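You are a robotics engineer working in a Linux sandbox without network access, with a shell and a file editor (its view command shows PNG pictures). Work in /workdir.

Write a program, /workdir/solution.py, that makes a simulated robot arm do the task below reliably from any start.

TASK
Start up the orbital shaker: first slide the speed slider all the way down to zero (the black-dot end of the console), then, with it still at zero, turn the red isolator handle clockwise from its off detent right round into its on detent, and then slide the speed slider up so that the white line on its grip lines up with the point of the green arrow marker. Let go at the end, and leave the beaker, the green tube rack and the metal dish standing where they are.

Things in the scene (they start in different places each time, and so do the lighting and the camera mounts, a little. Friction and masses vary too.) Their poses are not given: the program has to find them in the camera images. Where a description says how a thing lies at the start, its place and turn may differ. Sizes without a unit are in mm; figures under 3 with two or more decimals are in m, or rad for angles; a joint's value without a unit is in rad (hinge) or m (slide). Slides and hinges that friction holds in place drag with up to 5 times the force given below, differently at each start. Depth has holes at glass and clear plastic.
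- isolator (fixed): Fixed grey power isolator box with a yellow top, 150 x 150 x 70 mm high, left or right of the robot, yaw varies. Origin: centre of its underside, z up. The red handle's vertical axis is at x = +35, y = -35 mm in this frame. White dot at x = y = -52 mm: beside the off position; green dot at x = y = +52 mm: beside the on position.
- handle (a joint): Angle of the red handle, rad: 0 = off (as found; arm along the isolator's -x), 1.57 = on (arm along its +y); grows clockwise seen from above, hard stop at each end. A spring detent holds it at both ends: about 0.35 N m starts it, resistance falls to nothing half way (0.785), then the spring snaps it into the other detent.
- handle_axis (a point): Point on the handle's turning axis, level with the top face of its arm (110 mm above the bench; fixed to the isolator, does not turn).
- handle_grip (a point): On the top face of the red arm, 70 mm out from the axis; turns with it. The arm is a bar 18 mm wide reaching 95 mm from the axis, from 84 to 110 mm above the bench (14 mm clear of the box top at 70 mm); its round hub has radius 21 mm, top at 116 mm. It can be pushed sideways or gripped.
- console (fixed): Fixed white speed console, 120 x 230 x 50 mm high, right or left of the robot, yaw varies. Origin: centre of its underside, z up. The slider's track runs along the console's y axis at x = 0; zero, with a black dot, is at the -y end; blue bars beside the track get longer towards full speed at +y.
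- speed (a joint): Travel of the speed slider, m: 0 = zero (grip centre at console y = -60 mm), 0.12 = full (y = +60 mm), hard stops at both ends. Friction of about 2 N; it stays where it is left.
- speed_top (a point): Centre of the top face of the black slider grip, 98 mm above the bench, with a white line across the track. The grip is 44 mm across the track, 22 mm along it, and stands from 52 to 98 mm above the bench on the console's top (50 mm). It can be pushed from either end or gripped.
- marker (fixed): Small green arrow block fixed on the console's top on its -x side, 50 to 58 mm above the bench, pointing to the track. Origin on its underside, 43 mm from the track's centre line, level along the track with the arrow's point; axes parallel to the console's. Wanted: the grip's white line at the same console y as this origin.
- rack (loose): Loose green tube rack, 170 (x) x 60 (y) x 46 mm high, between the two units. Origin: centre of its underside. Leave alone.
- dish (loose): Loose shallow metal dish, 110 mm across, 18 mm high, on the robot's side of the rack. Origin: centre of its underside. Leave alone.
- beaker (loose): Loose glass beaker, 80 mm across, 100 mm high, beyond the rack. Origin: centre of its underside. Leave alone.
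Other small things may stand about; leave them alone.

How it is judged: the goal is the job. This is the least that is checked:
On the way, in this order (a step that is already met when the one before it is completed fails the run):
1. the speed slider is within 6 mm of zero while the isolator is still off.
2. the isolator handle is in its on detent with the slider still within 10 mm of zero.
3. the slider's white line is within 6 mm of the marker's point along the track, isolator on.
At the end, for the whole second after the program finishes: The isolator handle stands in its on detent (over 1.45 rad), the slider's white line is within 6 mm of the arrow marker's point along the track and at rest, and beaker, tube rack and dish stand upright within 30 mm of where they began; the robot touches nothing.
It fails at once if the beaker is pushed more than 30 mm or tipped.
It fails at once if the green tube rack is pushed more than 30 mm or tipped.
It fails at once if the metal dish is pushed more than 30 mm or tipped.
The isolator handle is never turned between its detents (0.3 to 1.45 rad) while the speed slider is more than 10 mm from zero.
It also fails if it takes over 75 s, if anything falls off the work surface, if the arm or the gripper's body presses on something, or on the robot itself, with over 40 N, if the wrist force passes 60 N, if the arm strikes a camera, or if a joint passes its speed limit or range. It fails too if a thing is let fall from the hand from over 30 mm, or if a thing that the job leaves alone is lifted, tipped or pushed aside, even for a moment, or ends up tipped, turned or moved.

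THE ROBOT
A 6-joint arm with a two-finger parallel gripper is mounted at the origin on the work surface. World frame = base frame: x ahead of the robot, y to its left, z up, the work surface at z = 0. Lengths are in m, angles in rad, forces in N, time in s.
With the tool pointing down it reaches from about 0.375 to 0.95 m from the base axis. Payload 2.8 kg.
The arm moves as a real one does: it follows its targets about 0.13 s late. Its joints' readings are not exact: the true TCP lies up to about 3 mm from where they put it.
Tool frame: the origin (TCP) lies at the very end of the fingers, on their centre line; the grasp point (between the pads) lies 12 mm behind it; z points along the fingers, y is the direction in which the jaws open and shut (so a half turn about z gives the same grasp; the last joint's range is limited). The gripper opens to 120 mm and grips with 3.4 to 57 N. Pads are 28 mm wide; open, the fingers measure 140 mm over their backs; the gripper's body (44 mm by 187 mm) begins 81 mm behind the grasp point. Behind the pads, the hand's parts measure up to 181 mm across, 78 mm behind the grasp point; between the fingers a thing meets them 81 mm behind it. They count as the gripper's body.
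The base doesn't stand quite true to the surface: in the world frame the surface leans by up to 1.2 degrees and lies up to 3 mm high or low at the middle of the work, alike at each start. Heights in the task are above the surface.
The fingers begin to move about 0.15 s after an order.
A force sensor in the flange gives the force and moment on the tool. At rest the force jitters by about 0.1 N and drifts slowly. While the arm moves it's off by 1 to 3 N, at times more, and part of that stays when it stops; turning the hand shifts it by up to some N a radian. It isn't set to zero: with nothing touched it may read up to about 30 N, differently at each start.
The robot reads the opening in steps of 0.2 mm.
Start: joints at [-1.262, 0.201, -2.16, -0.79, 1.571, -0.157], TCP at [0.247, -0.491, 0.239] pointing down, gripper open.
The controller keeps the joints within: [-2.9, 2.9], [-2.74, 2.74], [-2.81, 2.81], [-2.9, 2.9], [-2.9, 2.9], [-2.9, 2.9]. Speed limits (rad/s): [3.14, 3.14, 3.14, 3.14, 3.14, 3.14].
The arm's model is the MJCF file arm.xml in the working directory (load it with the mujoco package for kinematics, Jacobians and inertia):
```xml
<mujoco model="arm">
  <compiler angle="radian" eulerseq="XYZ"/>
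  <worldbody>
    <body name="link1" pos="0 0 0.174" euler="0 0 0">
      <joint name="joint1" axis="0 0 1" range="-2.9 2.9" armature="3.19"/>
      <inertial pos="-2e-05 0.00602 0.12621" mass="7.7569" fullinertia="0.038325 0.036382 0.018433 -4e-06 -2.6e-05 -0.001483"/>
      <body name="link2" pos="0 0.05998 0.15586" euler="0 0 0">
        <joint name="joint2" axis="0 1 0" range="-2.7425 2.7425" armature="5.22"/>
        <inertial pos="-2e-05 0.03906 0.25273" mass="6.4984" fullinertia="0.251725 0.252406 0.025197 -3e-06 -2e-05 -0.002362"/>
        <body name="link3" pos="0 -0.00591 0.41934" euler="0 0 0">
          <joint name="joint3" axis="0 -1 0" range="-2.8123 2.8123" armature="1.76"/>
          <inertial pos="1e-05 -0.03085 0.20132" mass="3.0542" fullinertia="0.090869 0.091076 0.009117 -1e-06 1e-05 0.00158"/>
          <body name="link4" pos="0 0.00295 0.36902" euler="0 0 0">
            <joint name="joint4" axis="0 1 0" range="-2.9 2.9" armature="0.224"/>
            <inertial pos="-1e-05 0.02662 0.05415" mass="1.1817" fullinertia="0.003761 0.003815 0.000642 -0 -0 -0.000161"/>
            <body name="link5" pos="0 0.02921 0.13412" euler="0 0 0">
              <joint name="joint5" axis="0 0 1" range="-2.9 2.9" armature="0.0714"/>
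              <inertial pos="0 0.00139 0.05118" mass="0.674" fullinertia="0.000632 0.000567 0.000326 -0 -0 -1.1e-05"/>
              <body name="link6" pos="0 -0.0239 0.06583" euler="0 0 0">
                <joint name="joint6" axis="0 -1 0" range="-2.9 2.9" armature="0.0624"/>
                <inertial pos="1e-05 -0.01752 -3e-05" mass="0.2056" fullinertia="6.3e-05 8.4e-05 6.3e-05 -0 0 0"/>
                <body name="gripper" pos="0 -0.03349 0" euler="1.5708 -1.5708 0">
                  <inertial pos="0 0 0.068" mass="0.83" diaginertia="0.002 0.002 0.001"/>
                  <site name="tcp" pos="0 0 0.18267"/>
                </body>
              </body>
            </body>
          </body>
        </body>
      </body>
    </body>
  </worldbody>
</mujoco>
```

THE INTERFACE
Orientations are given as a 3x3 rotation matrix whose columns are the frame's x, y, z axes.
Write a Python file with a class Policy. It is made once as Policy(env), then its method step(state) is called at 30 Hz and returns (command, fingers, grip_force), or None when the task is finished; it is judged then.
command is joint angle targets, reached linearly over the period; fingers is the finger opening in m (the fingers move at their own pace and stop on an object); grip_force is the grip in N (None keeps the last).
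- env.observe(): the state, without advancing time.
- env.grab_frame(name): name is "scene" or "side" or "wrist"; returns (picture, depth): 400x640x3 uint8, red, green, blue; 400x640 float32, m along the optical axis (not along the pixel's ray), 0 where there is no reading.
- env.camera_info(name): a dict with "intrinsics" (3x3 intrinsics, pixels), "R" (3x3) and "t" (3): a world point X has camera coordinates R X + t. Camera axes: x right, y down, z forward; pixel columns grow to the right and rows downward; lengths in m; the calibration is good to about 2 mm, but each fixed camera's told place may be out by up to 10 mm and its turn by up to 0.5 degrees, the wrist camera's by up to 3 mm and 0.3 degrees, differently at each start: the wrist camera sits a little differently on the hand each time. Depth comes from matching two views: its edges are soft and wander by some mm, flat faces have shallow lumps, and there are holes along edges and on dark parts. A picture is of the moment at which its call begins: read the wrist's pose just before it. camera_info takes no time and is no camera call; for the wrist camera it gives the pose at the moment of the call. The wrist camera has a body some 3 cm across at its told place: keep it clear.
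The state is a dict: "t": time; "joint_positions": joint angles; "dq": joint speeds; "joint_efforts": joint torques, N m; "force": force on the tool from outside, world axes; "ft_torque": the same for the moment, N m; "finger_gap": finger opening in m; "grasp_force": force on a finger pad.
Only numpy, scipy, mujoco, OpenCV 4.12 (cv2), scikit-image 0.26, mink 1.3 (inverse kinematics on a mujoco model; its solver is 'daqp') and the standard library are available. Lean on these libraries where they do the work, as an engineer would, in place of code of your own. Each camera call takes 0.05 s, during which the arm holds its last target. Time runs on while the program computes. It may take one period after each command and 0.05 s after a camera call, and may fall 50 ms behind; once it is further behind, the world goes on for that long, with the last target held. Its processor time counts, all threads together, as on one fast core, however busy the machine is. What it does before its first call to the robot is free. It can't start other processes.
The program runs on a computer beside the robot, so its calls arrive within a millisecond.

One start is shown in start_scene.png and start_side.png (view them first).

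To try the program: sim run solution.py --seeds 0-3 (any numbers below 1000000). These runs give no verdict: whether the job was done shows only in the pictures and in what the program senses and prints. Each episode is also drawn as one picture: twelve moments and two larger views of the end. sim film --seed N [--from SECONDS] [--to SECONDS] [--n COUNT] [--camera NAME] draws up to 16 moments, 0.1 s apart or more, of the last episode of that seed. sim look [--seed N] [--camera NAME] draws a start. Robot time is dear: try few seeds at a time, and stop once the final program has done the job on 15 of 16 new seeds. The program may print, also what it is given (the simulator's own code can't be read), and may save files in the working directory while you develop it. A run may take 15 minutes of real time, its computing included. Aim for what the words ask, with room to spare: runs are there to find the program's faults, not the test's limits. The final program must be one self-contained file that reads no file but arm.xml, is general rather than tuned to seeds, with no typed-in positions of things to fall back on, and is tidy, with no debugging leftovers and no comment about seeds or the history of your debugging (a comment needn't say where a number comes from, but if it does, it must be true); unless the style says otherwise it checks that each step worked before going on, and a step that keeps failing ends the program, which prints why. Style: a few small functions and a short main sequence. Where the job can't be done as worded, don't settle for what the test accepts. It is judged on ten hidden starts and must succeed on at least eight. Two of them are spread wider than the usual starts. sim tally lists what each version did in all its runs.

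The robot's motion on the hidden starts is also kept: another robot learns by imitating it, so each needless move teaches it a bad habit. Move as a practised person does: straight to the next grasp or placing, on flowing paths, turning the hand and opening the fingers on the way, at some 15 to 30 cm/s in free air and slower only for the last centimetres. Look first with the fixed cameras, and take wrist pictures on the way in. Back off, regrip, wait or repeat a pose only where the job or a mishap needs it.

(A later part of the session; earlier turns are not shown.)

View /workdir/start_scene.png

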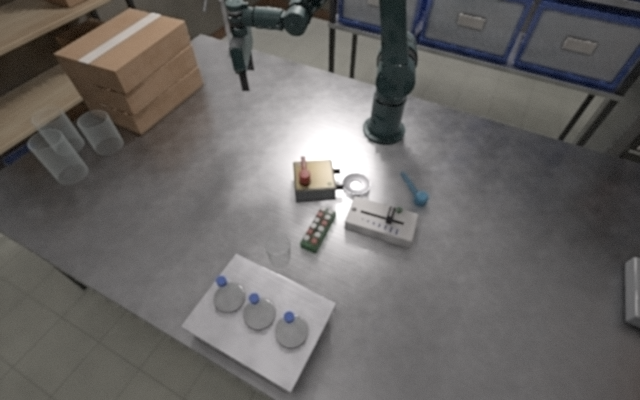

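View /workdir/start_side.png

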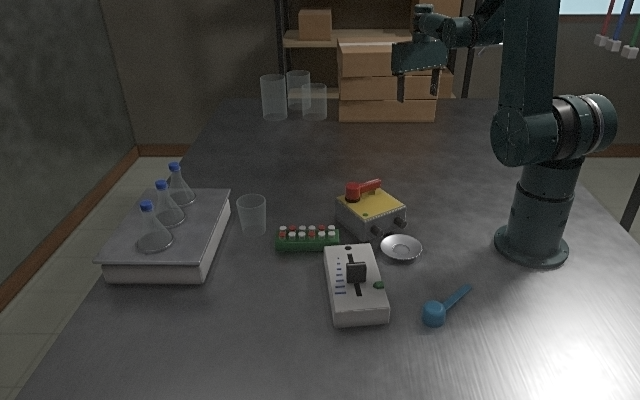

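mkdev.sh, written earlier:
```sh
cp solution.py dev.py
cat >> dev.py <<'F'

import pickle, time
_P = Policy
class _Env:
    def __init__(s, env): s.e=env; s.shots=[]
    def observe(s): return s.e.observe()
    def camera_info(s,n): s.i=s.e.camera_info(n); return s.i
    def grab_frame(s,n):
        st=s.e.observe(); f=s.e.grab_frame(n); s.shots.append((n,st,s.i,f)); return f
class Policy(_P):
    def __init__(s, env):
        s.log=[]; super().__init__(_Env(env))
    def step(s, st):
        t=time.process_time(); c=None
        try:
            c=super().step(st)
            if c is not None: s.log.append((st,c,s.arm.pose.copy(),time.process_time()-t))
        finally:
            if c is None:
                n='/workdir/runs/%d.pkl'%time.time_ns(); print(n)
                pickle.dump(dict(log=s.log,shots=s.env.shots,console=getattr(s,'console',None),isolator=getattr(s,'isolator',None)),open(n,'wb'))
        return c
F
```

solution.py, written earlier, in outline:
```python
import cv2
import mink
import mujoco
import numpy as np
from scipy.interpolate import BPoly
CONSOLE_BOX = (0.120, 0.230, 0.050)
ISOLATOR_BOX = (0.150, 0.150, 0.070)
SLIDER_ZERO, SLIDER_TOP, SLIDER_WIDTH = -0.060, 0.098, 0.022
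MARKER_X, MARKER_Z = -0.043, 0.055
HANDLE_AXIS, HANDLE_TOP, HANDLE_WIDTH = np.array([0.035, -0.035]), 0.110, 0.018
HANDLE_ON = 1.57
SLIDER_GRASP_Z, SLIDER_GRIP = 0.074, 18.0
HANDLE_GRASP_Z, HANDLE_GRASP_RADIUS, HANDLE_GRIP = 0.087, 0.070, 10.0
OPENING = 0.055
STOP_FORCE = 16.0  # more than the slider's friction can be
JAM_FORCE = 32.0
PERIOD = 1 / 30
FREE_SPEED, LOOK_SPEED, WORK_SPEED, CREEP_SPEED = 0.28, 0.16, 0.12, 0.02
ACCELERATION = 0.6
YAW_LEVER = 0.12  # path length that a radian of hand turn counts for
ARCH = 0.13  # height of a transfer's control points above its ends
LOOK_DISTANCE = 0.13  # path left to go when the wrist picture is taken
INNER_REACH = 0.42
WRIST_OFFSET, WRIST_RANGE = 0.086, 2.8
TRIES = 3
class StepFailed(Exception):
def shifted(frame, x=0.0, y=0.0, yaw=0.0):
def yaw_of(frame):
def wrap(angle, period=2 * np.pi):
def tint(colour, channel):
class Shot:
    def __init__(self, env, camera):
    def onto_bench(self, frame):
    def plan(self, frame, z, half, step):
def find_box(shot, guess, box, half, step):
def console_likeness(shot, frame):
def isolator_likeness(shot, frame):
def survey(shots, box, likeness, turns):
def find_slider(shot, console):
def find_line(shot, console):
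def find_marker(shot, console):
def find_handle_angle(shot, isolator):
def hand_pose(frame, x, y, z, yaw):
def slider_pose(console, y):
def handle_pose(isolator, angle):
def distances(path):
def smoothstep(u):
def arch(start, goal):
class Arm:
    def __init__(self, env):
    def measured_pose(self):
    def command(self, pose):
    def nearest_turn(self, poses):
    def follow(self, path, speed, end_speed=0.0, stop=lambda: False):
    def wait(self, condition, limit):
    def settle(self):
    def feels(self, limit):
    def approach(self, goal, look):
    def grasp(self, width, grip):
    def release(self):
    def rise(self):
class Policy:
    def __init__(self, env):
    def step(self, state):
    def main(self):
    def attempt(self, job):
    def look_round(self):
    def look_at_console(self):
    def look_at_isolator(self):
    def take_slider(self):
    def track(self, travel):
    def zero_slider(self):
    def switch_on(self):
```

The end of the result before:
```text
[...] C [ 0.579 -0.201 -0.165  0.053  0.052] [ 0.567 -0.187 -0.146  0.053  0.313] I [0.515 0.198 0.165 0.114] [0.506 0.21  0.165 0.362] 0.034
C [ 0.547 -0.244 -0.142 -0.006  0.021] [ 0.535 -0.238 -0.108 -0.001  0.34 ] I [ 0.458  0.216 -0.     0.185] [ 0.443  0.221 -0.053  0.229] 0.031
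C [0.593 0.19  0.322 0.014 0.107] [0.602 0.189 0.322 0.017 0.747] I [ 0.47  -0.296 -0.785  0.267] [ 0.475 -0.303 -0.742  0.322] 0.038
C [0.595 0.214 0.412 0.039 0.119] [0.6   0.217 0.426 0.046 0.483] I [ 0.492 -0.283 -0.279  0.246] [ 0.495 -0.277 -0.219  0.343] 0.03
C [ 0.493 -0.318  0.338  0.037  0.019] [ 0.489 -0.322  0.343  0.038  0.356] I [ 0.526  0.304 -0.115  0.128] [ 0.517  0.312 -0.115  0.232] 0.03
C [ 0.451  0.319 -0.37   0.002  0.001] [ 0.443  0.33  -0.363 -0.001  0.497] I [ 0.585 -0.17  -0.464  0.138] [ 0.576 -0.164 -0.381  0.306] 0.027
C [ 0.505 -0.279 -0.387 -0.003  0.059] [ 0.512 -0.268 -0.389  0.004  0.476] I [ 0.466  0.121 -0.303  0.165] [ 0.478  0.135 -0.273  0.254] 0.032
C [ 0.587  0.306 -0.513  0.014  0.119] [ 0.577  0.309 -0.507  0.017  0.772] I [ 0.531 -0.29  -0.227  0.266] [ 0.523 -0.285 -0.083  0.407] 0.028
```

```bash
cd /workdir; bash mkdev.sh; sim run dev.py --seeds 0-1; ls pics
```

```text
seed 0: ran (12.13 s)
  peaks (forces smoothed over 0.04 s; joint_speed as a share of its limit): {'wrist_N': 22.69, 'joint_speed': 0.19}
  printed:
    slider 10.0 mm from zero True
    zero_slider: the slider is not against its zero stop
    slider 12.1 mm from zero True
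    zero_slider: the slider is not against its zero stop
    slider 12.0 mm from zero True
    zero_slider: the slider is not against its zero stop
    Stopped: zero_slider failed 3 times
    /workdir/runs/1799214387222721971.pkl
seed 1: ran (15.23 s)
  peaks (forces smoothed over 0.04 s; joint_speed as a share of its limit): {'wrist_N': 18.85, 'joint_speed': 0.22}
  printed:
    slider 6.4 mm from zero False
    zero_slider: the slider is not against its zero stop
    slider 8.9 mm from zero True
    zero_slider: the slider is not against its zero stop
    slider 8.8 mm from zero True
    zero_slider: the slider is not against its zero stop
    Stopped: zero_slider failed 3 times
    /workdir/runs/1799214390037447774.pkl
seed 0 drawn, picture: /workdir/pics/film_16_0.png
seed 1 drawn, picture: /workdir/pics/film_16_1.png
2 run
all_scene.png
all_side.png
depth.png
film_16_0.png
film_16_1.png
look_1.png
look_2.png
top.png
```

```bash
cd /workdir; python -c "import matplotlib" ; cat > an.py <<'E'
import pickle,glob,sys
from solution import *
np.set_printoptions(precision=1,suppress=True,linewidth=200)
fs=sorted(glob.glob('runs/*.pkl'))
def load(i): return pickle.load(open(fs[i],'rb'))
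def mk(s):
    o=Shot.__new__(Shot);o.colour,o.depth=s[3];o.K,o.R,o.t=s[2]['intrinsics'],s[2]['R'],s[2]['t'];return o
m=mujoco.MjModel.from_xml_path('arm.xml');d=mujoco.MjData(m)
def fk(q): d.qpos[:]=q;mujoco.mj_kinematics(m,d);return d.site('tcp').xpos.copy()
def table(r,a,b,every=1):
    f0=r['log'][0][0]['force']
    for st,c,p,dt in r['log'][::every]:
        if a<=st['t']<=b: print('%.3f'%st['t'],p[:3]*1000,'%.2f'%p[3],(fk(st['joint_positions'])-p[:3])*1000,st['force']-f0,'gap %.1f gf %.1f cpu %.0f'%(st['finger_gap']*1000,st['grasp_force'],dt*1000))
def sheet(rs,name='pics/w.png'):
    ims=[s[3][0] for r in rs for s in r['shots'] if s[0]=='wrist']
    while len(ims)%3: ims.append(ims[0]*0)
    cv2.imwrite(name,np.vstack([np.hstack(ims[i:i+3]) for i in range(0,len(ims),3)])[...,::-1])
E
python -c "
from an import *
table(load(0),0,7);sheet([load(0),load(1)])"
```

View /workdir/pics/w.png

```text
0.000 [ 247.3 -489.8  237.4] -1.10 [-0.5 -0.4  0. ] [0. 0. 0.] gap 120.1 gf 0.0 cpu 70
0.133 [ 248.3 -489.   237.3] -1.10 [-1.5 -1.2  0.2] [-0.1 -0.3  0.1] gap 120.1 gf 0.0 cpu 3
0.167 [ 249.8 -487.8  237.2] -1.09 [-3.  -2.4  0.3] [ 0.1 -0.   0.1] gap 120.1 gf 0.0 cpu 1
0.200 [ 251.7 -486.3  237.1] -1.09 [-5.  -3.9  0.5] [-0.4 -0.1 -0.4] gap 120.1 gf 0.0 cpu 0
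0.233 [ 254.2 -484.3  236.9] -1.08 [-7.4 -5.9  0.8] [-0.5 -0.2 -0.4] gap 120.1 gf 0.0 cpu 0
0.267 [ 257.2 -482.   236.7] -1.07 [-10.   -8.3   1.3] [-1.  -0.7 -0.4] gap 119.0 gf 0.0 cpu 0
0.300 [ 260.7 -479.3  236.5] -1.05 [-12.1 -10.9   2.2] [-1.4 -0.6 -0. ] gap 113.9 gf 0.0 cpu 0
0.333 [ 264.7 -476.2  236.2] -1.04 [-14.  -13.4   3.2] [-1.1 -0.6  0.3] gap 106.6 gf 0.0 cpu 2
0.367 [ 269.1 -472.7  235.9] -1.02 [-16.1 -15.4   3.7] [-1.4 -0.1  0.9] gap 98.1 gf 0.0 cpu 1
0.400 [ 274.1 -468.8  235.5] -1.01 [-18.2 -16.8   3.6] [-1.4 -0.6  0.7] gap 89.1 gf 0.0 cpu 0
0.433 [ 279.6 -464.5  235.1] -0.99 [-20.4 -17.8   3.1] [-1.3 -0.7  0.2] gap 79.9 gf 0.0 cpu 1
0.467 [ 285.5 -459.9  234.7] -0.97 [-22.6 -18.9   2.7] [-1.4 -0.1 -0.6] gap 70.5 gf 0.0 cpu 0
0.500 [ 292.  -454.8  234.2] -0.94 [-24.7 -20.3   2.6] [-1.3 -0.4  0. ] gap 62.8 gf 0.0 cpu 0
0.533 [ 298.9 -449.4  233.7] -0.92 [-26.7 -21.8   2.6] [-1.5  0.5 -1.4] gap 58.8 gf 0.0 cpu 2
0.567 [ 305.9 -444.   233.2] -0.89 [-28.3 -23.    2.7] [-1.4  0.5 -1.6] gap 57.0 gf 0.0 cpu 0
0.600 [ 312.8 -438.5  232.7] -0.87 [-29.5 -23.9   2.8] [-2.4 -0.7  0. ] gap 56.0 gf 0.0 cpu 2
0.633 [ 319.8 -433.1  232.1] -0.84 [-30.2 -24.6   3. ] [-2.2  0.6 -0.7] gap 55.5 gf 0.0 cpu 1
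0.667 [ 326.7 -427.7  231.6] -0.82 [-30.5 -24.9   3.1] [-2.   0.4  0.3] gap 55.3 gf 0.0 cpu 0
0.700 [ 333.7 -422.2  231.1] -0.79 [-30.7 -25.    3.1] [-2.7 -0.2 -0.1] gap 55.1 gf 0.0 cpu 1
0.733 [ 340.6 -416.8  230.5] -0.77 [-30.7 -25.1   3.2] [-2.8 -0.5 -0.4] gap 55.1 gf 0.0 cpu 1
0.767 [ 347.6 -411.4  230. ] -0.74 [-30.8 -25.1   3.3] [-3.7 -0.2  1.1] gap 55.1 gf 0.0 cpu 0
0.800 [ 354.5 -405.9  229.4] -0.72 [-30.8 -25.    3.5] [-3.   0.3 -0.8] gap 55.1 gf 0.0 cpu 0
0.833 [ 361.5 -400.5  228.9] -0.69 [-30.7 -25.1   4.1] [-3.8 -0.5  0.1] gap 55.1 gf 0.0 cpu 1
0.867 [ 368.4 -395.1  228.3] -0.67 [-30.6 -25.2   4.9] [-3.  -0.5 -0.9] gap 55.1 gf 0.0 cpu 1
0.900 [ 375.4 -389.6  227.7] -0.64 [-30.5 -25.4   5.8] [-3.3 -0.6 -0.5] gap 55.1 gf 0.0 cpu 0
0.933 [ 382.3 -384.2  227.1] -0.62 [-30.4 -25.5   6.7] [-3.4 -0.4 -1.3] gap 55.1 gf 0.0 cpu 0
0.967 [ 389.3 -378.8  226.5] -0.59 [-30.3 -25.5   7.5] [-4.1 -0.9 -0.2] gap 55.1 gf 0.0 cpu 0
1.000 [ 396.2 -373.4  225.9] -0.57 [-30.5 -25.2   7.5] [-3.1 -0.3 -0.2] gap 55.1 gf 0.0 cpu 0
1.033 [ 403.2 -367.9  225.2] -0.54 [-31.  -24.4   6.9] [-3.5  0.3  0.9] gap 55.1 gf 0.0 cpu 0
1.067 [ 410.1 -362.5  224.6] -0.52 [-31.7 -23.5   6. ] [-3.9  0.9 -0.1] gap 55.1 gf 0.0 cpu 1
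1.100 [ 417.1 -357.1  223.9] -0.49 [-32.3 -22.7   5.1] [-3.9 -0.1 -0.6] gap 55.1 gf 0.0 cpu 0
1.133 [ 424.  -351.6  223.2] -0.47 [-32.8 -22.1   4.5] [-3.9  0.7 -0.9] gap 55.1 gf 0.0 cpu 0
1.167 [ 431.  -346.2  222.5] -0.44 [-32.9 -21.9   4.4] [-4.1 -0.2 -1.2] gap 55.1 gf 0.0 cpu 1
1.200 [ 437.9 -340.8  221.7] -0.42 [-32.9 -22.1   4.6] [-3.6  0.4 -0.7] gap 55.1 gf 0.0 cpu 0
1.233 [ 444.8 -335.4  220.9] -0.39 [-32.8 -22.3   4.9] [-4.7 -0.4 -0.4] gap 55.1 gf 0.0 cpu 0
1.267 [ 451.8 -329.9  220.1] -0.37 [-32.8 -22.4   5.2] [-5.1 -0.4 -0.2] gap 55.1 gf 0.0 cpu 0
1.300 [ 458.7 -324.5  219.3] -0.34 [-32.8 -22.4   5.3] [-6.  -0.9 -0.3] gap 55.1 gf 0.0 cpu 1
1.333 [ 465.6 -319.1  218.4] -0.32 [-32.9 -22.4   5.4] [-6.2 -0.5 -0.5] gap 55.1 gf 0.0 cpu 1
1.367 [ 472.6 -313.7  217.5] -0.29 [-32.9 -22.4   5.5] [-5.6  0.9 -0.8] gap 55.1 gf 0.0 cpu 1
1.400 [ 479.5 -308.3  216.6] -0.27 [-32.9 -22.4   5.7] [-5.4  0.4 -0.6] gap 55.1 gf 0.0 cpu 0
1.433 [ 486.4 -302.9  215.6] -0.24 [-33.  -22.5   5.9] [-5.4 -1.9 -0.3] gap 55.1 gf 0.0 cpu 1
1.467 [ 493.3 -297.5  214.5] -0.22 [-33.  -22.5   6.1] [-5.8 -1.1 -0.3] gap 55.1 gf 0.0 cpu 0
1.500 [ 500.3 -292.1  213.4] -0.19 [-33.  -22.5   6.4] [-5.8 -0.2 -0.2] gap 55.1 gf 0.0 cpu 1
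1.533 [ 507.2 -286.7  212.2] -0.17 [-33.  -22.5   6.6] [-7.  -0.8 -0.5] gap 55.1 gf 0.0 cpu 0
1.567 [ 514.1 -281.3  210.9] -0.15 [-33.  -22.5   6.9] [-6.9 -1.4 -0.1] gap 55.1 gf 0.0 cpu 0
1.600 [ 520.9 -275.9  209.5] -0.12 [-33.  -22.6   7.3] [-6.2 -0.6 -0.1] gap 55.1 gf 0.0 cpu 1
1.633 [ 527.8 -270.5  208. ] -0.10 [-32.9 -22.6   7.7] [-6.3 -2.   1. ] gap 55.1 gf 0.0 cpu 0
1.667 [ 534.7 -265.2  206.4] -0.07 [-32.9 -22.6   8.2] [-6.2 -2.2  0.1] gap 55.1 gf 0.0 cpu 0
1.700 [ 541.5 -259.8  204.6] -0.05 [-32.9 -22.5   8.7] [-6.8 -2.  -0.2] gap 55.1 gf 0.0 cpu 1
1.733 [ 548.  -254.7  202.7] -0.02 [-32.5 -22.3   9.2] [-6.  -1.5 -0.2] gap 55.1 gf 0.0 cpu 0
1.767 [ 554.2 -249.9  200.8] -0.00 [-31.8 -21.8   9.7] [-7.2 -1.1 -0.8] gap 55.1 gf 0.0 cpu 0
1.800 [ 559.9 -245.4  198.8] 0.02 [-30.6 -20.9  10.2] [-7.5 -2.1 -0.3] gap 55.1 gf 0.0 cpu 0
1.833 [ 565.2 -241.3  196.7] 0.04 [-29.2 -19.8  10.6] [-7.2 -2.1 -0.2] gap 55.1 gf 0.0 cpu 0
1.867 [ 570.1 -237.5  194.6] 0.06 [-27.5 -18.5  10.9] [-6.6 -2.4 -0.1] gap 55.1 gf 0.0 cpu 0
1.900 [ 574.6 -234.   192.4] 0.07 [-25.8 -17.1  11.2] [-6.6 -2.8 -0. ] gap 55.1 gf 0.0 cpu 0
1.933 [ 578.6 -230.8  190.3] 0.09 [-23.9 -15.6  11.3] [-6.4 -2.4  0.5] gap 55.1 gf 0.0 cpu 0
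1.967 [ 582.3 -228.1  188. ] 0.10 [-22.1 -14.   11.5] [-6.5 -3.2 -0.2] gap 55.1 gf 0.0 cpu 30
2.050 [ 585.9 -225.5  185.5] 0.11 [-14.1  -7.4   8.6] [-5.2 -2.2 -0.3] gap 55.1 gf 0.0 cpu 0
2.083 [ 589.5 -223.1  182.8] 0.12 [-15.2  -7.8   9.5] [-7.7 -2.5 -0.5] gap 55.1 gf 0.0 cpu 0
2.117 [ 593.  -220.8  179.8] 0.14 [-16.2  -8.9  11.2] [-9.4 -3.8  0.2] gap 55.1 gf 0.0 cpu 0
2.150 [ 596.3 -218.7  176.5] 0.15 [-16.1  -9.5  13.2] [-8.7 -3.3  0.1] gap 55.1 gf 0.0 cpu 0
2.183 [ 599.6 -216.8  173. ] 0.16 [-15.6  -9.4  14.9] [-8.7 -3.2  0.5] gap 55.1 gf 0.0 cpu 0
2.217 [ 602.7 -215.1  169.2] 0.17 [-15.   -9.   16.3] [-8.9 -4.   0.5] gap 55.1 gf 0.0 cpu 0
2.250 [ 605.5 -213.5  165.1] 0.18 [-14.4  -8.5  17.2] [-7.8 -3.6  1. ] gap 55.1 gf 0.0 cpu 1
2.283 [ 608.2 -212.2  160.8] 0.19 [-13.8  -7.8  18. ] [-7.3 -2.7  0.5] gap 55.1 gf 0.0 cpu 0
2.317 [ 610.6 -211.   156.3] 0.20 [-13.   -6.9  18.7] [-8.1 -2.9  1. ] gap 55.1 gf 0.0 cpu 0
2.350 [ 612.8 -210.   151.6] 0.20 [-12.1  -6.   19.5] [-7.8 -3.8 -0.2] gap 55.1 gf 0.0 cpu 0
2.383 [ 614.7 -209.2  146.8] 0.21 [-11.1  -5.2  20.3] [-8.3 -3.9 -0.4] gap 55.1 gf 0.0 cpu 0
2.417 [ 616.4 -208.5  141.8] 0.21 [-10.   -4.4  21.1] [-7.7 -3.6  0.1] gap 55.1 gf 0.0 cpu 0
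2.450 [ 617.8 -208.   136.7] 0.22 [-8.8 -3.6 21.8] [-8.2 -3.1  0. ] gap 55.1 gf 0.0 cpu 0
2.483 [ 619.  -207.6  131.5] 0.22 [-7.7 -2.9 22.4] [-8.2 -4.2 -0.2] gap 55.1 gf 0.0 cpu 0
2.517 [ 619.9 -207.2  126.3] 0.22 [-6.6 -2.3 22.8] [-8.3 -4.   0.1] gap 55.1 gf 0.0 cpu 0
2.550 [ 620.6 -207.   121. ] 0.23 [-5.6 -1.8 23.1] [-7.9 -4.   0. ] gap 55.1 gf 0.0 cpu 0
2.583 [ 621.2 -206.7  115.7] 0.23 [-4.6 -1.4 23.3] [-7.9 -3.7  0.2] gap 55.1 gf 0.0 cpu 0
2.617 [ 621.5 -206.5  110.4] 0.23 [-3.6 -1.1 23.5] [-8.  -3.9  0. ] gap 55.1 gf 0.0 cpu 1
2.650 [ 621.7 -206.4  105.1] 0.23 [-2.7 -0.9 23.6] [-7.7 -4.  -0. ] gap 55.1 gf 0.0 cpu 0
2.683 [ 621.8 -206.3   99.8] 0.23 [-2.  -0.7 23.6] [-8.2 -4.3 -0.5] gap 55.1 gf 0.0 cpu 0
2.717 [ 621.9 -206.2   94.7] 0.23 [-1.4 -0.5 23.4] [-7.9 -2.8 -0.7] gap 55.1 gf 0.0 cpu 0
2.750 [ 621.9 -206.2   90.3] 0.23 [-1.  -0.3 22.5] [-7.9 -3.6 -0.4] gap 55.1 gf 0.0 cpu 0
2.783 [ 621.9 -206.2   86.3] 0.23 [-0.7 -0.1 21.1] [-7.1 -4.  -1.2] gap 55.1 gf 0.0 cpu 0
2.817 [ 621.9 -206.2   82.9] 0.23 [-0.6  0.  19.2] [-7.8 -3.9  0.1] gap 55.1 gf 0.0 cpu 1
2.850 [ 621.9 -206.2   80. ] 0.23 [-0.6  0.1 16.9] [-8.  -4.8  0.1] gap 55.1 gf 0.0 cpu 0
2.883 [ 621.9 -206.1   77.7] 0.23 [-0.7  0.2 14.4] [-7.9 -4.6 -0.2] gap 55.1 gf 0.0 cpu 1
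2.917 [ 621.9 -206.1   75.9] 0.23 [-0.7  0.3 11.9] [-7.6 -3.8 -0.7] gap 55.1 gf 0.0 cpu 0
2.950 [ 621.9 -206.1   74.8] 0.23 [-0.8  0.3  9.3] [-7.9 -4.  -0. ] gap 55.1 gf 0.0 cpu 0
2.983 [ 621.9 -206.1   74.6] 0.23 [-0.8  0.3  6.3] [-8.2 -4.4 -0.3] gap 55.1 gf 0.0 cpu 0
3.017 [ 621.9 -206.1   74.6] 0.23 [-0.8  0.4  3.7] [-8.5 -5.1 -0. ] gap 55.1 gf 0.0 cpu 1
3.050 [ 621.9 -206.1   74.6] 0.23 [-0.9  0.4  1.7] [-7.6 -4.5 -0.4] gap 55.1 gf 0.0 cpu 0
3.083 [ 621.9 -206.1   74.6] 0.23 [-1.   0.4  0.3] [-7.8 -3.9 -0.6] gap 55.1 gf 0.0 cpu 1
3.117 [ 621.9 -206.1   74.6] 0.23 [-0.9  0.4 -0.3] [-8.  -4.3 -0.8] gap 55.1 gf 0.0 cpu 0
3.150 [ 621.9 -206.1   74.6] 0.23 [-0.7  0.3 -0.3] [-8.2 -4.3 -0.9] gap 55.1 gf 0.0 cpu 0
3.183 [ 621.9 -206.1   74.6] 0.23 [-0.2  0.1  0.1] [-8.3 -4.4 -0.4] gap 54.0 gf 0.0 cpu 0
3.217 [ 621.9 -206.1   74.6] 0.23 [ 0.4 -0.2  0.6] [-8.1 -4.4  0.5] gap 48.9 gf 0.0 cpu 0
3.250 [ 621.9 -206.1   74.6] 0.23 [ 0.7 -0.4  0.9] [-7.9 -4.4  0.6] gap 41.4 gf 0.0 cpu 2
3.283 [ 621.9 -206.1   74.6] 0.23 [ 0.7 -0.4  0.8] [-8.2 -4.2  0.3] gap 33.1 gf 0.0 cpu 0
3.317 [ 621.9 -206.1   74.6] 0.23 [ 0.5 -0.3  0.6] [-8.3 -4.4 -0.3] gap 24.1 gf 0.0 cpu 0
3.350 [ 622.1 -206.8   74.6] 0.23 [0.3 0.6 0.6] [-8.2 -4.2 -1.1] gap 22.0 gf 18.0 cpu 2
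3.383 [ 622.4 -208.1   74.6] 0.23 [0.  1.9 0.6] [-10.3  -3.2   1.7] gap 22.0 gf 18.0 cpu 0
3.417 [ 622.9 -210.    74.6] 0.23 [-0.4  3.9  0.6] [-9.9 -3.1  1. ] gap 22.0 gf 18.0 cpu 0
3.450 [ 623.5 -212.6   74.5] 0.23 [-1.   6.5  0.7] [-9.4 -3.4  0.4] gap 22.0 gf 18.0 cpu 0
3.483 [ 624.2 -215.9   74.5] 0.23 [-1.7  9.7  0.7] [-13.3  -1.7   4.2] gap 22.0 gf 18.0 cpu 0
3.517 [ 625.2 -219.8   74.4] 0.23 [-2.5 13.3  0.7] [-17.6  -0.3   6.5] gap 22.0 gf 18.0 cpu 0
3.550 [ 626.1 -223.7   74.4] 0.23 [-3.1 16.2  0.7] [-21.6  -1.3   9.1] gap 22.0 gf 18.0 cpu 1
3.583 [ 627.  -227.6   74.4] 0.23 [-3.6 18.2  0.7] [-23.9  -1.3  10.4] gap 22.0 gf 18.1 cpu 0
3.617 [ 627.9 -231.3   74.3] 0.23 [-3.8 19.2  0.8] [-24.2  -1.8   9.4] gap 22.0 gf 18.1 cpu 0
3.650 [ 628.6 -234.4   74.3] 0.23 [-3.7 19.   0.8] [-24.4  -1.5  10.4] gap 22.0 gf 18.1 cpu 0
3.683 [ 629.2 -237.1   74.2] 0.23 [-3.5 18.   0.8] [-24.   -1.7  10.6] gap 22.0 gf 18.1 cpu 0
3.717 [ 629.7 -239.2   74.2] 0.23 [-3.1 16.3  0.8] [-24.3  -2.2  10.1] gap 22.0 gf 18.1 cpu 1
3.750 [ 630.1 -240.7   74.2] 0.23 [-2.6 14.2  0.8] [-23.7  -2.1   9.6] gap 22.0 gf 18.1 cpu 0
3.783 [ 630.2 -241.2   74.2] 0.23 [-1.9 11.3  0.7] [-23.4  -2.9  10.4] gap 22.0 gf 18.1 cpu 1
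3.817 [ 629.  -232.8   74.9] 0.24 [0. 0. 0.] [-22.4  -2.6  10. ] gap 22.0 gf 18.1 cpu 1
3.850 [ 629.  -232.8   74.9] 0.24 [ 0.6 -2.4 -0. ] [-23.   -2.9  10. ] gap 22.0 gf 18.1 cpu 0
3.883 [ 629.  -232.8   74.9] 0.24 [ 0.9 -4.  -0. ] [-21.1  -4.2   7.7] gap 22.0 gf 18.1 cpu 0
3.917 [ 629.  -232.8   74.9] 0.24 [ 0.9 -4.1  0. ] [-16.3  -6.9   1.5] gap 22.0 gf 18.1 cpu 0
3.950 [ 629.  -232.8   74.9] 0.24 [ 0.9 -4.1  0. ] [-18.5  -7.4   3.9] gap 22.0 gf 18.1 cpu 0
3.983 [ 629.  -232.8   74.9] 0.24 [ 1.4 -3.6  0.1] [-12.2  -7.2  -0.3] gap 23.1 gf 0.5 cpu 0
4.017 [ 629.  -232.8   74.9] 0.24 [ 2.6 -3.3  0.7] [-8.6 -5.9 -0.4] gap 28.2 gf 0.0 cpu 1
4.050 [ 629.  -232.8   74.9] 0.24 [ 3.1 -1.9  1.1] [-7.7 -1.9 -0.2] gap 35.5 gf 0.0 cpu 0
4.083 [ 629.  -232.8   74.9] 0.24 [ 3.1 -1.9  0.9] [-7.9 -3.8  0.1] gap 44.0 gf 0.0 cpu 14
4.167 [ 629.  -232.8   75.6] 0.24 [ 2.4 -2.2 -0.3] [-8.8 -4.9 -0.4] gap 53.0 gf 0.0 cpu 1
4.200 [ 629.  -232.8   76.9] 0.24 [ 2.7 -1.9 -1.4] [-7.8 -4.2  0.4] gap 54.1 gf 0.0 cpu 1
4.233 [ 629.  -232.8   78.9] 0.24 [ 2.5 -1.4 -3.6] [-7.6 -4.2  0.2] gap 54.5 gf 0.0 cpu 0
4.267 [ 629.  -232.8   81.6] 0.24 [ 1.9 -1.4 -6.8] [-7.7 -4.6 -0.2] gap 54.7 gf 0.0 cpu 0
4.300 [ 629.  -232.8   84.9] 0.24 [  1.   -1.2 -10.6] [-7.8 -4.7 -1. ] gap 54.9 gf 0.0 cpu 0
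4.333 [ 629.  -232.8   88.9] 0.24 [ -0.   -0.6 -14.5] [-8.9 -4.3 -1.5] gap 54.9 gf 0.0 cpu 0
4.367 [ 629.  -232.8   93.6] 0.24 [ -0.5  -0.  -17.8] [-8.8 -3.9 -1.8] gap 54.9 gf 0.0 cpu 2
4.400 [ 629.  -232.8   98.9] 0.24 [ -0.5   0.2 -20.6] [-8.7 -3.6 -1.2] gap 54.9 gf 0.0 cpu 1
4.433 [ 629.  -232.8  104.9] 0.24 [ -0.4  -0.1 -23.1] [-8.6 -3.9 -1. ] gap 55.1 gf 0.0 cpu 0
4.467 [ 629.  -232.8  111.6] 0.24 [ -0.3  -0.2 -25.6] [-8.3 -3.8 -1.4] gap 55.1 gf 0.0 cpu 0
4.500 [ 629.  -232.8  118.9] 0.24 [ -0.1  -0.2 -28.1] [-8.  -4.3 -1.2] gap 55.1 gf 0.0 cpu 0
4.533 [ 629.  -232.8  126.9] 0.24 [ -0.1  -0.1 -30.7] [-7.8 -3.3 -1.5] gap 55.1 gf 0.0 cpu 0
4.567 [ 629.  -232.8  135.6] 0.24 [ -0.2  -0.  -33.5] [-7.5 -4.  -1.2] gap 55.1 gf 0.0 cpu 0
4.600 [ 629.  -232.9  144.9] 0.24 [ -0.5   0.  -36.7] [-7.5 -3.9 -0.7] gap 55.1 gf 0.0 cpu 0
4.633 [ 629.  -232.9  153.9] 0.24 [ -1.1   0.4 -39.1] [-7.6 -4.  -1. ] gap 55.1 gf 0.0 cpu 0
4.667 [ 629.  -233.   162.4] 0.24 [ -1.9   1.  -40.6] [-8.  -5.  -1.5] gap 55.1 gf 0.0 cpu 0
4.700 [ 629.  -233.1  170.3] 0.24 [ -2.9   1.7 -41.1] [-8.6 -4.7 -0.4] gap 55.1 gf 0.0 cpu 1
4.733 [ 629.  -233.3  177.7] 0.24 [ -3.7   2.2 -40.7] [-8.2 -4.5 -0.6] gap 55.1 gf 0.0 cpu 0
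4.767 [ 629.1 -233.5  184.6] 0.24 [ -3.8   2.4 -39. ] [-9.5 -5.1 -0.5] gap 55.1 gf 0.0 cpu 2
4.800 [ 629.1 -233.8  191. ] 0.23 [ -3.4   2.5 -36.3] [-8.5 -4.4 -0.7] gap 55.1 gf 0.0 cpu 0
4.833 [ 629.2 -234.4  196.8] 0.23 [ -2.9   2.8 -33.4] [-8.1 -4.3 -0.1] gap 55.1 gf 0.0 cpu 0
4.867 [ 629.2 -234.4  196.9] 0.23 [ -2.5   2.7 -25.3] [-7.9 -4.7  0.6] gap 55.1 gf 0.0 cpu 3
4.900 [ 629.4 -236.3  198.7] 0.23 [ -2.5   4.5 -19.7] [-7.8 -4.7  0.5] gap 55.1 gf 0.0 cpu 25
4.983 [ 629.5 -237.   193.4] 0.23 [-1.1  4.5  0.2] [-7.3 -4.4  2.3] gap 55.1 gf 0.0 cpu 0
5.017 [ 629.6 -237.3  188.1] 0.23 [-0.7  4.6  8.1] [-7.8 -4.4  1.6] gap 55.1 gf 0.0 cpu 0
5.050 [ 629.7 -237.5  182.7] 0.23 [-1.   4.7 13.9] [-8.6 -4.2  0.8] gap 55.1 gf 0.0 cpu 0
5.083 [ 629.8 -237.6  177.4] 0.23 [-1.   4.7 18.7] [-7.7 -4.3  0.3] gap 55.1 gf 0.0 cpu 0
5.117 [ 629.9 -237.7  172.1] 0.23 [-1.3  4.8 22.8] [-9.7 -4.1  0.6] gap 55.1 gf 0.0 cpu 0
5.150 [ 630.  -237.7  166.7] 0.23 [-0.4  4.6 25.9] [-9.8 -4.   1.1] gap 55.1 gf 0.0 cpu 0
5.183 [ 630.1 -237.7  161.4] 0.23 [ 0.8  4.  27.4] [-7.6 -4.7  1. ] gap 55.1 gf 0.0 cpu 0
5.217 [ 630.3 -237.6  156.1] 0.23 [ 1.   3.  27.6] [-7.7 -5.1  0.6] gap 55.1 gf 0.0 cpu 0
5.250 [ 630.4 -237.6  150.7] 0.23 [ 1.4  2.2 27.6] [-8.4 -6.2  0.2] gap 55.1 gf 0.0 cpu 0
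5.283 [ 630.5 -237.6  145.4] 0.23 [ 1.7  1.9 27.7] [-7.6 -4.8 -0.3] gap 55.1 gf 0.0 cpu 1
5.317 [ 630.6 -237.5  140.1] 0.23 [ 1.9  1.8 27.8] [-8.  -4.3 -0.7] gap 55.1 gf 0.0 cpu 1
5.350 [ 630.7 -237.5  134.7] 0.23 [ 1.9  1.8 27.6] [-7.7 -3.9  1.2] gap 55.1 gf 0.0 cpu 0
5.383 [ 630.8 -237.4  129.4] 0.23 [ 1.8  1.6 27.4] [-8.2 -3.7  0.1] gap 55.1 gf 0.0 cpu 0
5.417 [ 630.9 -237.4  124.1] 0.23 [ 1.7  1.5 27.2] [-8.8 -3.9 -0.9] gap 55.1 gf 0.0 cpu 1
5.450 [ 630.9 -237.4  118.7] 0.23 [ 1.8  1.5 27.2] [-8.6 -4.   0.4] gap 55.1 gf 0.0 cpu 0
5.483 [ 630.9 -237.4  113.4] 0.23 [ 2.   1.5 27.2] [-8.3 -4.6 -0. ] gap 55.1 gf 0.0 cpu 0
5.517 [ 630.9 -237.4  108.1] 0.23 [ 2.1  1.4 27.2] [-8.8 -4.9  1. ] gap 55.1 gf 0.0 cpu 1
5.550 [ 630.9 -237.4  102.7] 0.23 [ 2.2  1.3 27.2] [-8.2 -3.7  1.3] gap 55.1 gf 0.0 cpu 2
5.583 [ 630.9 -237.4   97.4] 0.23 [ 2.3  1.2 27.2] [-8.8 -4.3  0.4] gap 55.1 gf 0.0 cpu 0
5.617 [ 630.9 -237.4   92.6] 0.23 [ 2.4  1.3 26.7] [-8.7 -3.8  0.4] gap 55.1 gf 0.0 cpu 0
5.650 [ 630.9 -237.4   88.3] 0.23 [ 2.5  1.3 25.6] [-8.8 -4.1  0.7] gap 55.1 gf 0.0 cpu 0
5.683 [ 630.9 -237.4   84.5] 0.23 [ 2.5  1.2 24. ] [-7.8 -4.   0.6] gap 55.1 gf 0.0 cpu 1
5.717 [ 630.9 -237.4   81.3] 0.23 [ 2.4  1.2 21.9] [-7.7 -4.9  0.3] gap 55.1 gf 0.0 cpu 0
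5.750 [ 630.9 -237.4   78.6] 0.23 [ 2.3  1.3 19.5] [-8.  -4.5 -0. ] gap 55.1 gf 0.0 cpu 0
5.783 [ 630.9 -237.4   76.5] 0.23 [ 2.1  1.4 16.9] [-7.9 -4.9  0.1] gap 55.1 gf 0.0 cpu 0
5.817 [ 630.9 -237.4   74.9] 0.23 [ 2.1  1.4 14.2] [-8.  -4.4 -0. ] gap 55.1 gf 0.0 cpu 1
5.850 [ 630.9 -237.4   74. ] 0.23 [ 1.9  1.4 11.3] [-8.  -4.3 -0.6] gap 55.1 gf 0.0 cpu 0
5.883 [ 630.9 -237.4   74. ] 0.23 [1.7 1.6 8. ] [-8.  -4.9  0.2] gap 55.1 gf 0.0 cpu 0
5.917 [ 630.9 -237.4   74. ] 0.23 [1.4 1.7 5.2] [-7.6 -4.4 -0.3] gap 55.1 gf 0.0 cpu 1
5.950 [ 630.9 -237.4   74. ] 0.23 [1.  1.6 3. ] [-7.5 -4.1 -0.5] gap 55.1 gf 0.0 cpu 0
5.983 [ 630.9 -237.4   74. ] 0.23 [0.7 1.3 1.6] [-8.3 -3.8 -0.2] gap 55.1 gf 0.0 cpu 0
6.017 [ 630.9 -237.4   74. ] 0.23 [0.6 1.  0.9] [-8.5 -3.6 -0.6] gap 55.1 gf 0.0 cpu 0
6.050 [ 630.9 -237.4   74. ] 0.23 [0.7 0.7 0.9] [-8.4 -4.  -0.2] gap 54.0 gf 0.0 cpu 0
6.083 [ 630.9 -237.4   74. ] 0.23 [0.9 0.5 1.1] [-8.1 -3.4 -0.5] gap 48.9 gf 0.0 cpu 2
6.117 [ 630.9 -237.4   74. ] 0.23 [1.1 0.2 1.3] [-8.2 -3.8 -0.3] gap 41.4 gf 0.0 cpu 0
6.150 [ 630.9 -237.4   74. ] 0.23 [1.1 0.1 1.4] [-7.9 -4.  -0.2] gap 33.1 gf 0.0 cpu 0
6.183 [ 630.9 -237.4   74. ] 0.23 [ 0.9 -0.   1.3] [-8.1 -4.  -0. ] gap 24.1 gf 0.0 cpu 1
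6.217 [ 631.1 -238.1   74. ] 0.23 [0.7 1.  1.3] [-7.3 -4.3 -0.9] gap 22.0 gf 18.0 cpu 0
6.250 [ 631.4 -239.4   74. ] 0.23 [0.5 2.3 1.2] [-9.1 -3.3  2.4] gap 22.0 gf 18.0 cpu 0
6.283 [ 631.7 -240.7   74. ] 0.23 [0.1 3.7 1.3] [-9.1 -2.9  1.7] gap 22.0 gf 18.0 cpu 2
6.317 [ 631.7 -240.8   74. ] 0.23 [0.1 3.7 1.3] [-9.3 -2.1  3.4] gap 22.0 gf 18.0 cpu 0
6.350 [ 631.9 -241.5   74. ] 0.23 [0.  4.3 1.2] [-11.7   0.5   8.7] gap 22.0 gf 18.0 cpu 2
6.383 [ 632.1 -242.1   74. ] 0.23 [-0.1  4.6  1.2] [-10.9   0.5   9.6] gap 22.0 gf 18.0 cpu 0
6.417 [ 632.2 -242.8   74. ] 0.23 [-0.1  4.7  1.2] [-10.    0.4   9.7] gap 22.0 gf 18.0 cpu 1
6.450 [ 632.4 -243.4   74. ] 0.23 [-0.2  5.   1.2] [-8.8  0.8 10.7] gap 22.0 gf 18.0 cpu 0
6.483 [ 632.5 -244.1   74. ] 0.23 [-0.3  5.4  1.2] [-9.   1.1 11.8] gap 22.0 gf 18.0 cpu 0
6.517 [ 632.7 -244.7   74. ] 0.23 [-0.4  5.6  1.2] [-9.2  0.9 11. ] gap 22.0 gf 18.0 cpu 0
6.550 [ 632.8 -245.4   74. ] 0.23 [-0.3  5.6  1.2] [-9.3  0.7 10.7] gap 22.0 gf 18.0 cpu 0
6.583 [ 633.  -246.    73.9] 0.23 [-0.3  5.5  1.2] [-9.   1.  10.2] gap 22.0 gf 18.0 cpu 3
6.617 [ 633.1 -246.7   73.9] 0.23 [-0.3  5.4  1.3] [-9.3  1.3 10.2] gap 22.0 gf 18.0 cpu 2
6.650 [ 633.3 -247.3   73.9] 0.23 [-0.3  5.4  1.3] [-9.2  0.9  9.7] gap 22.0 gf 18.0 cpu 0
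6.683 [ 633.4 -248.    73.9] 0.23 [-0.3  5.3  1.3] [-9.   1.   9.7] gap 22.0 gf 18.0 cpu 2
6.717 [ 633.6 -248.6   73.9] 0.23 [-0.3  5.3  1.3] [-9.6  0.8  9.5] gap 22.0 gf 18.0 cpu 0
6.750 [ 633.7 -249.3   73.9] 0.23 [-0.2  5.2  1.3] [-9.7  1.   9.5] gap 22.0 gf 18.0 cpu 1
6.783 [ 633.9 -249.9   73.9] 0.23 [-0.2  5.2  1.3] [-10.4   0.8   9. ] gap 22.0 gf 18.0 cpu 0
6.817 [ 634.  -250.5   73.9] 0.23 [-0.2  5.1  1.3] [-10.1   0.7   8.5] gap 22.0 gf 18.0 cpu 2
6.850 [ 634.2 -251.2   73.9] 0.23 [-0.2  5.1  1.3] [-9.6  0.8  9.2] gap 22.0 gf 18.0 cpu 0
6.883 [ 634.3 -251.8   73.9] 0.23 [-0.2  5.1  1.3] [-9.9  1.1  9.6] gap 22.0 gf 18.0 cpu 1
6.917 [ 634.2 -246.8   75.1] 0.23 [0. 0. 0.] [-14.    4.4  13.6] gap 22.0 gf 18.0 cpu 0
6.950 [ 634.2 -246.8   75.1] 0.23 [ 0.1 -0.  -0. ] [-17.8   7.1  18.9] gap 22.0 gf 18.0 cpu 1
6.983 [ 634.2 -246.8   75.1] 0.23 [ 0.1 -0.  -0. ] [-17.3   6.8  17.2] gap 22.0 gf 18.0 cpu 0
Traceback (most recent call last):
  File "<string>", line 1, in <module>
    import matplotlib
ModuleNotFoundError: No module named 'matplotlib'
```

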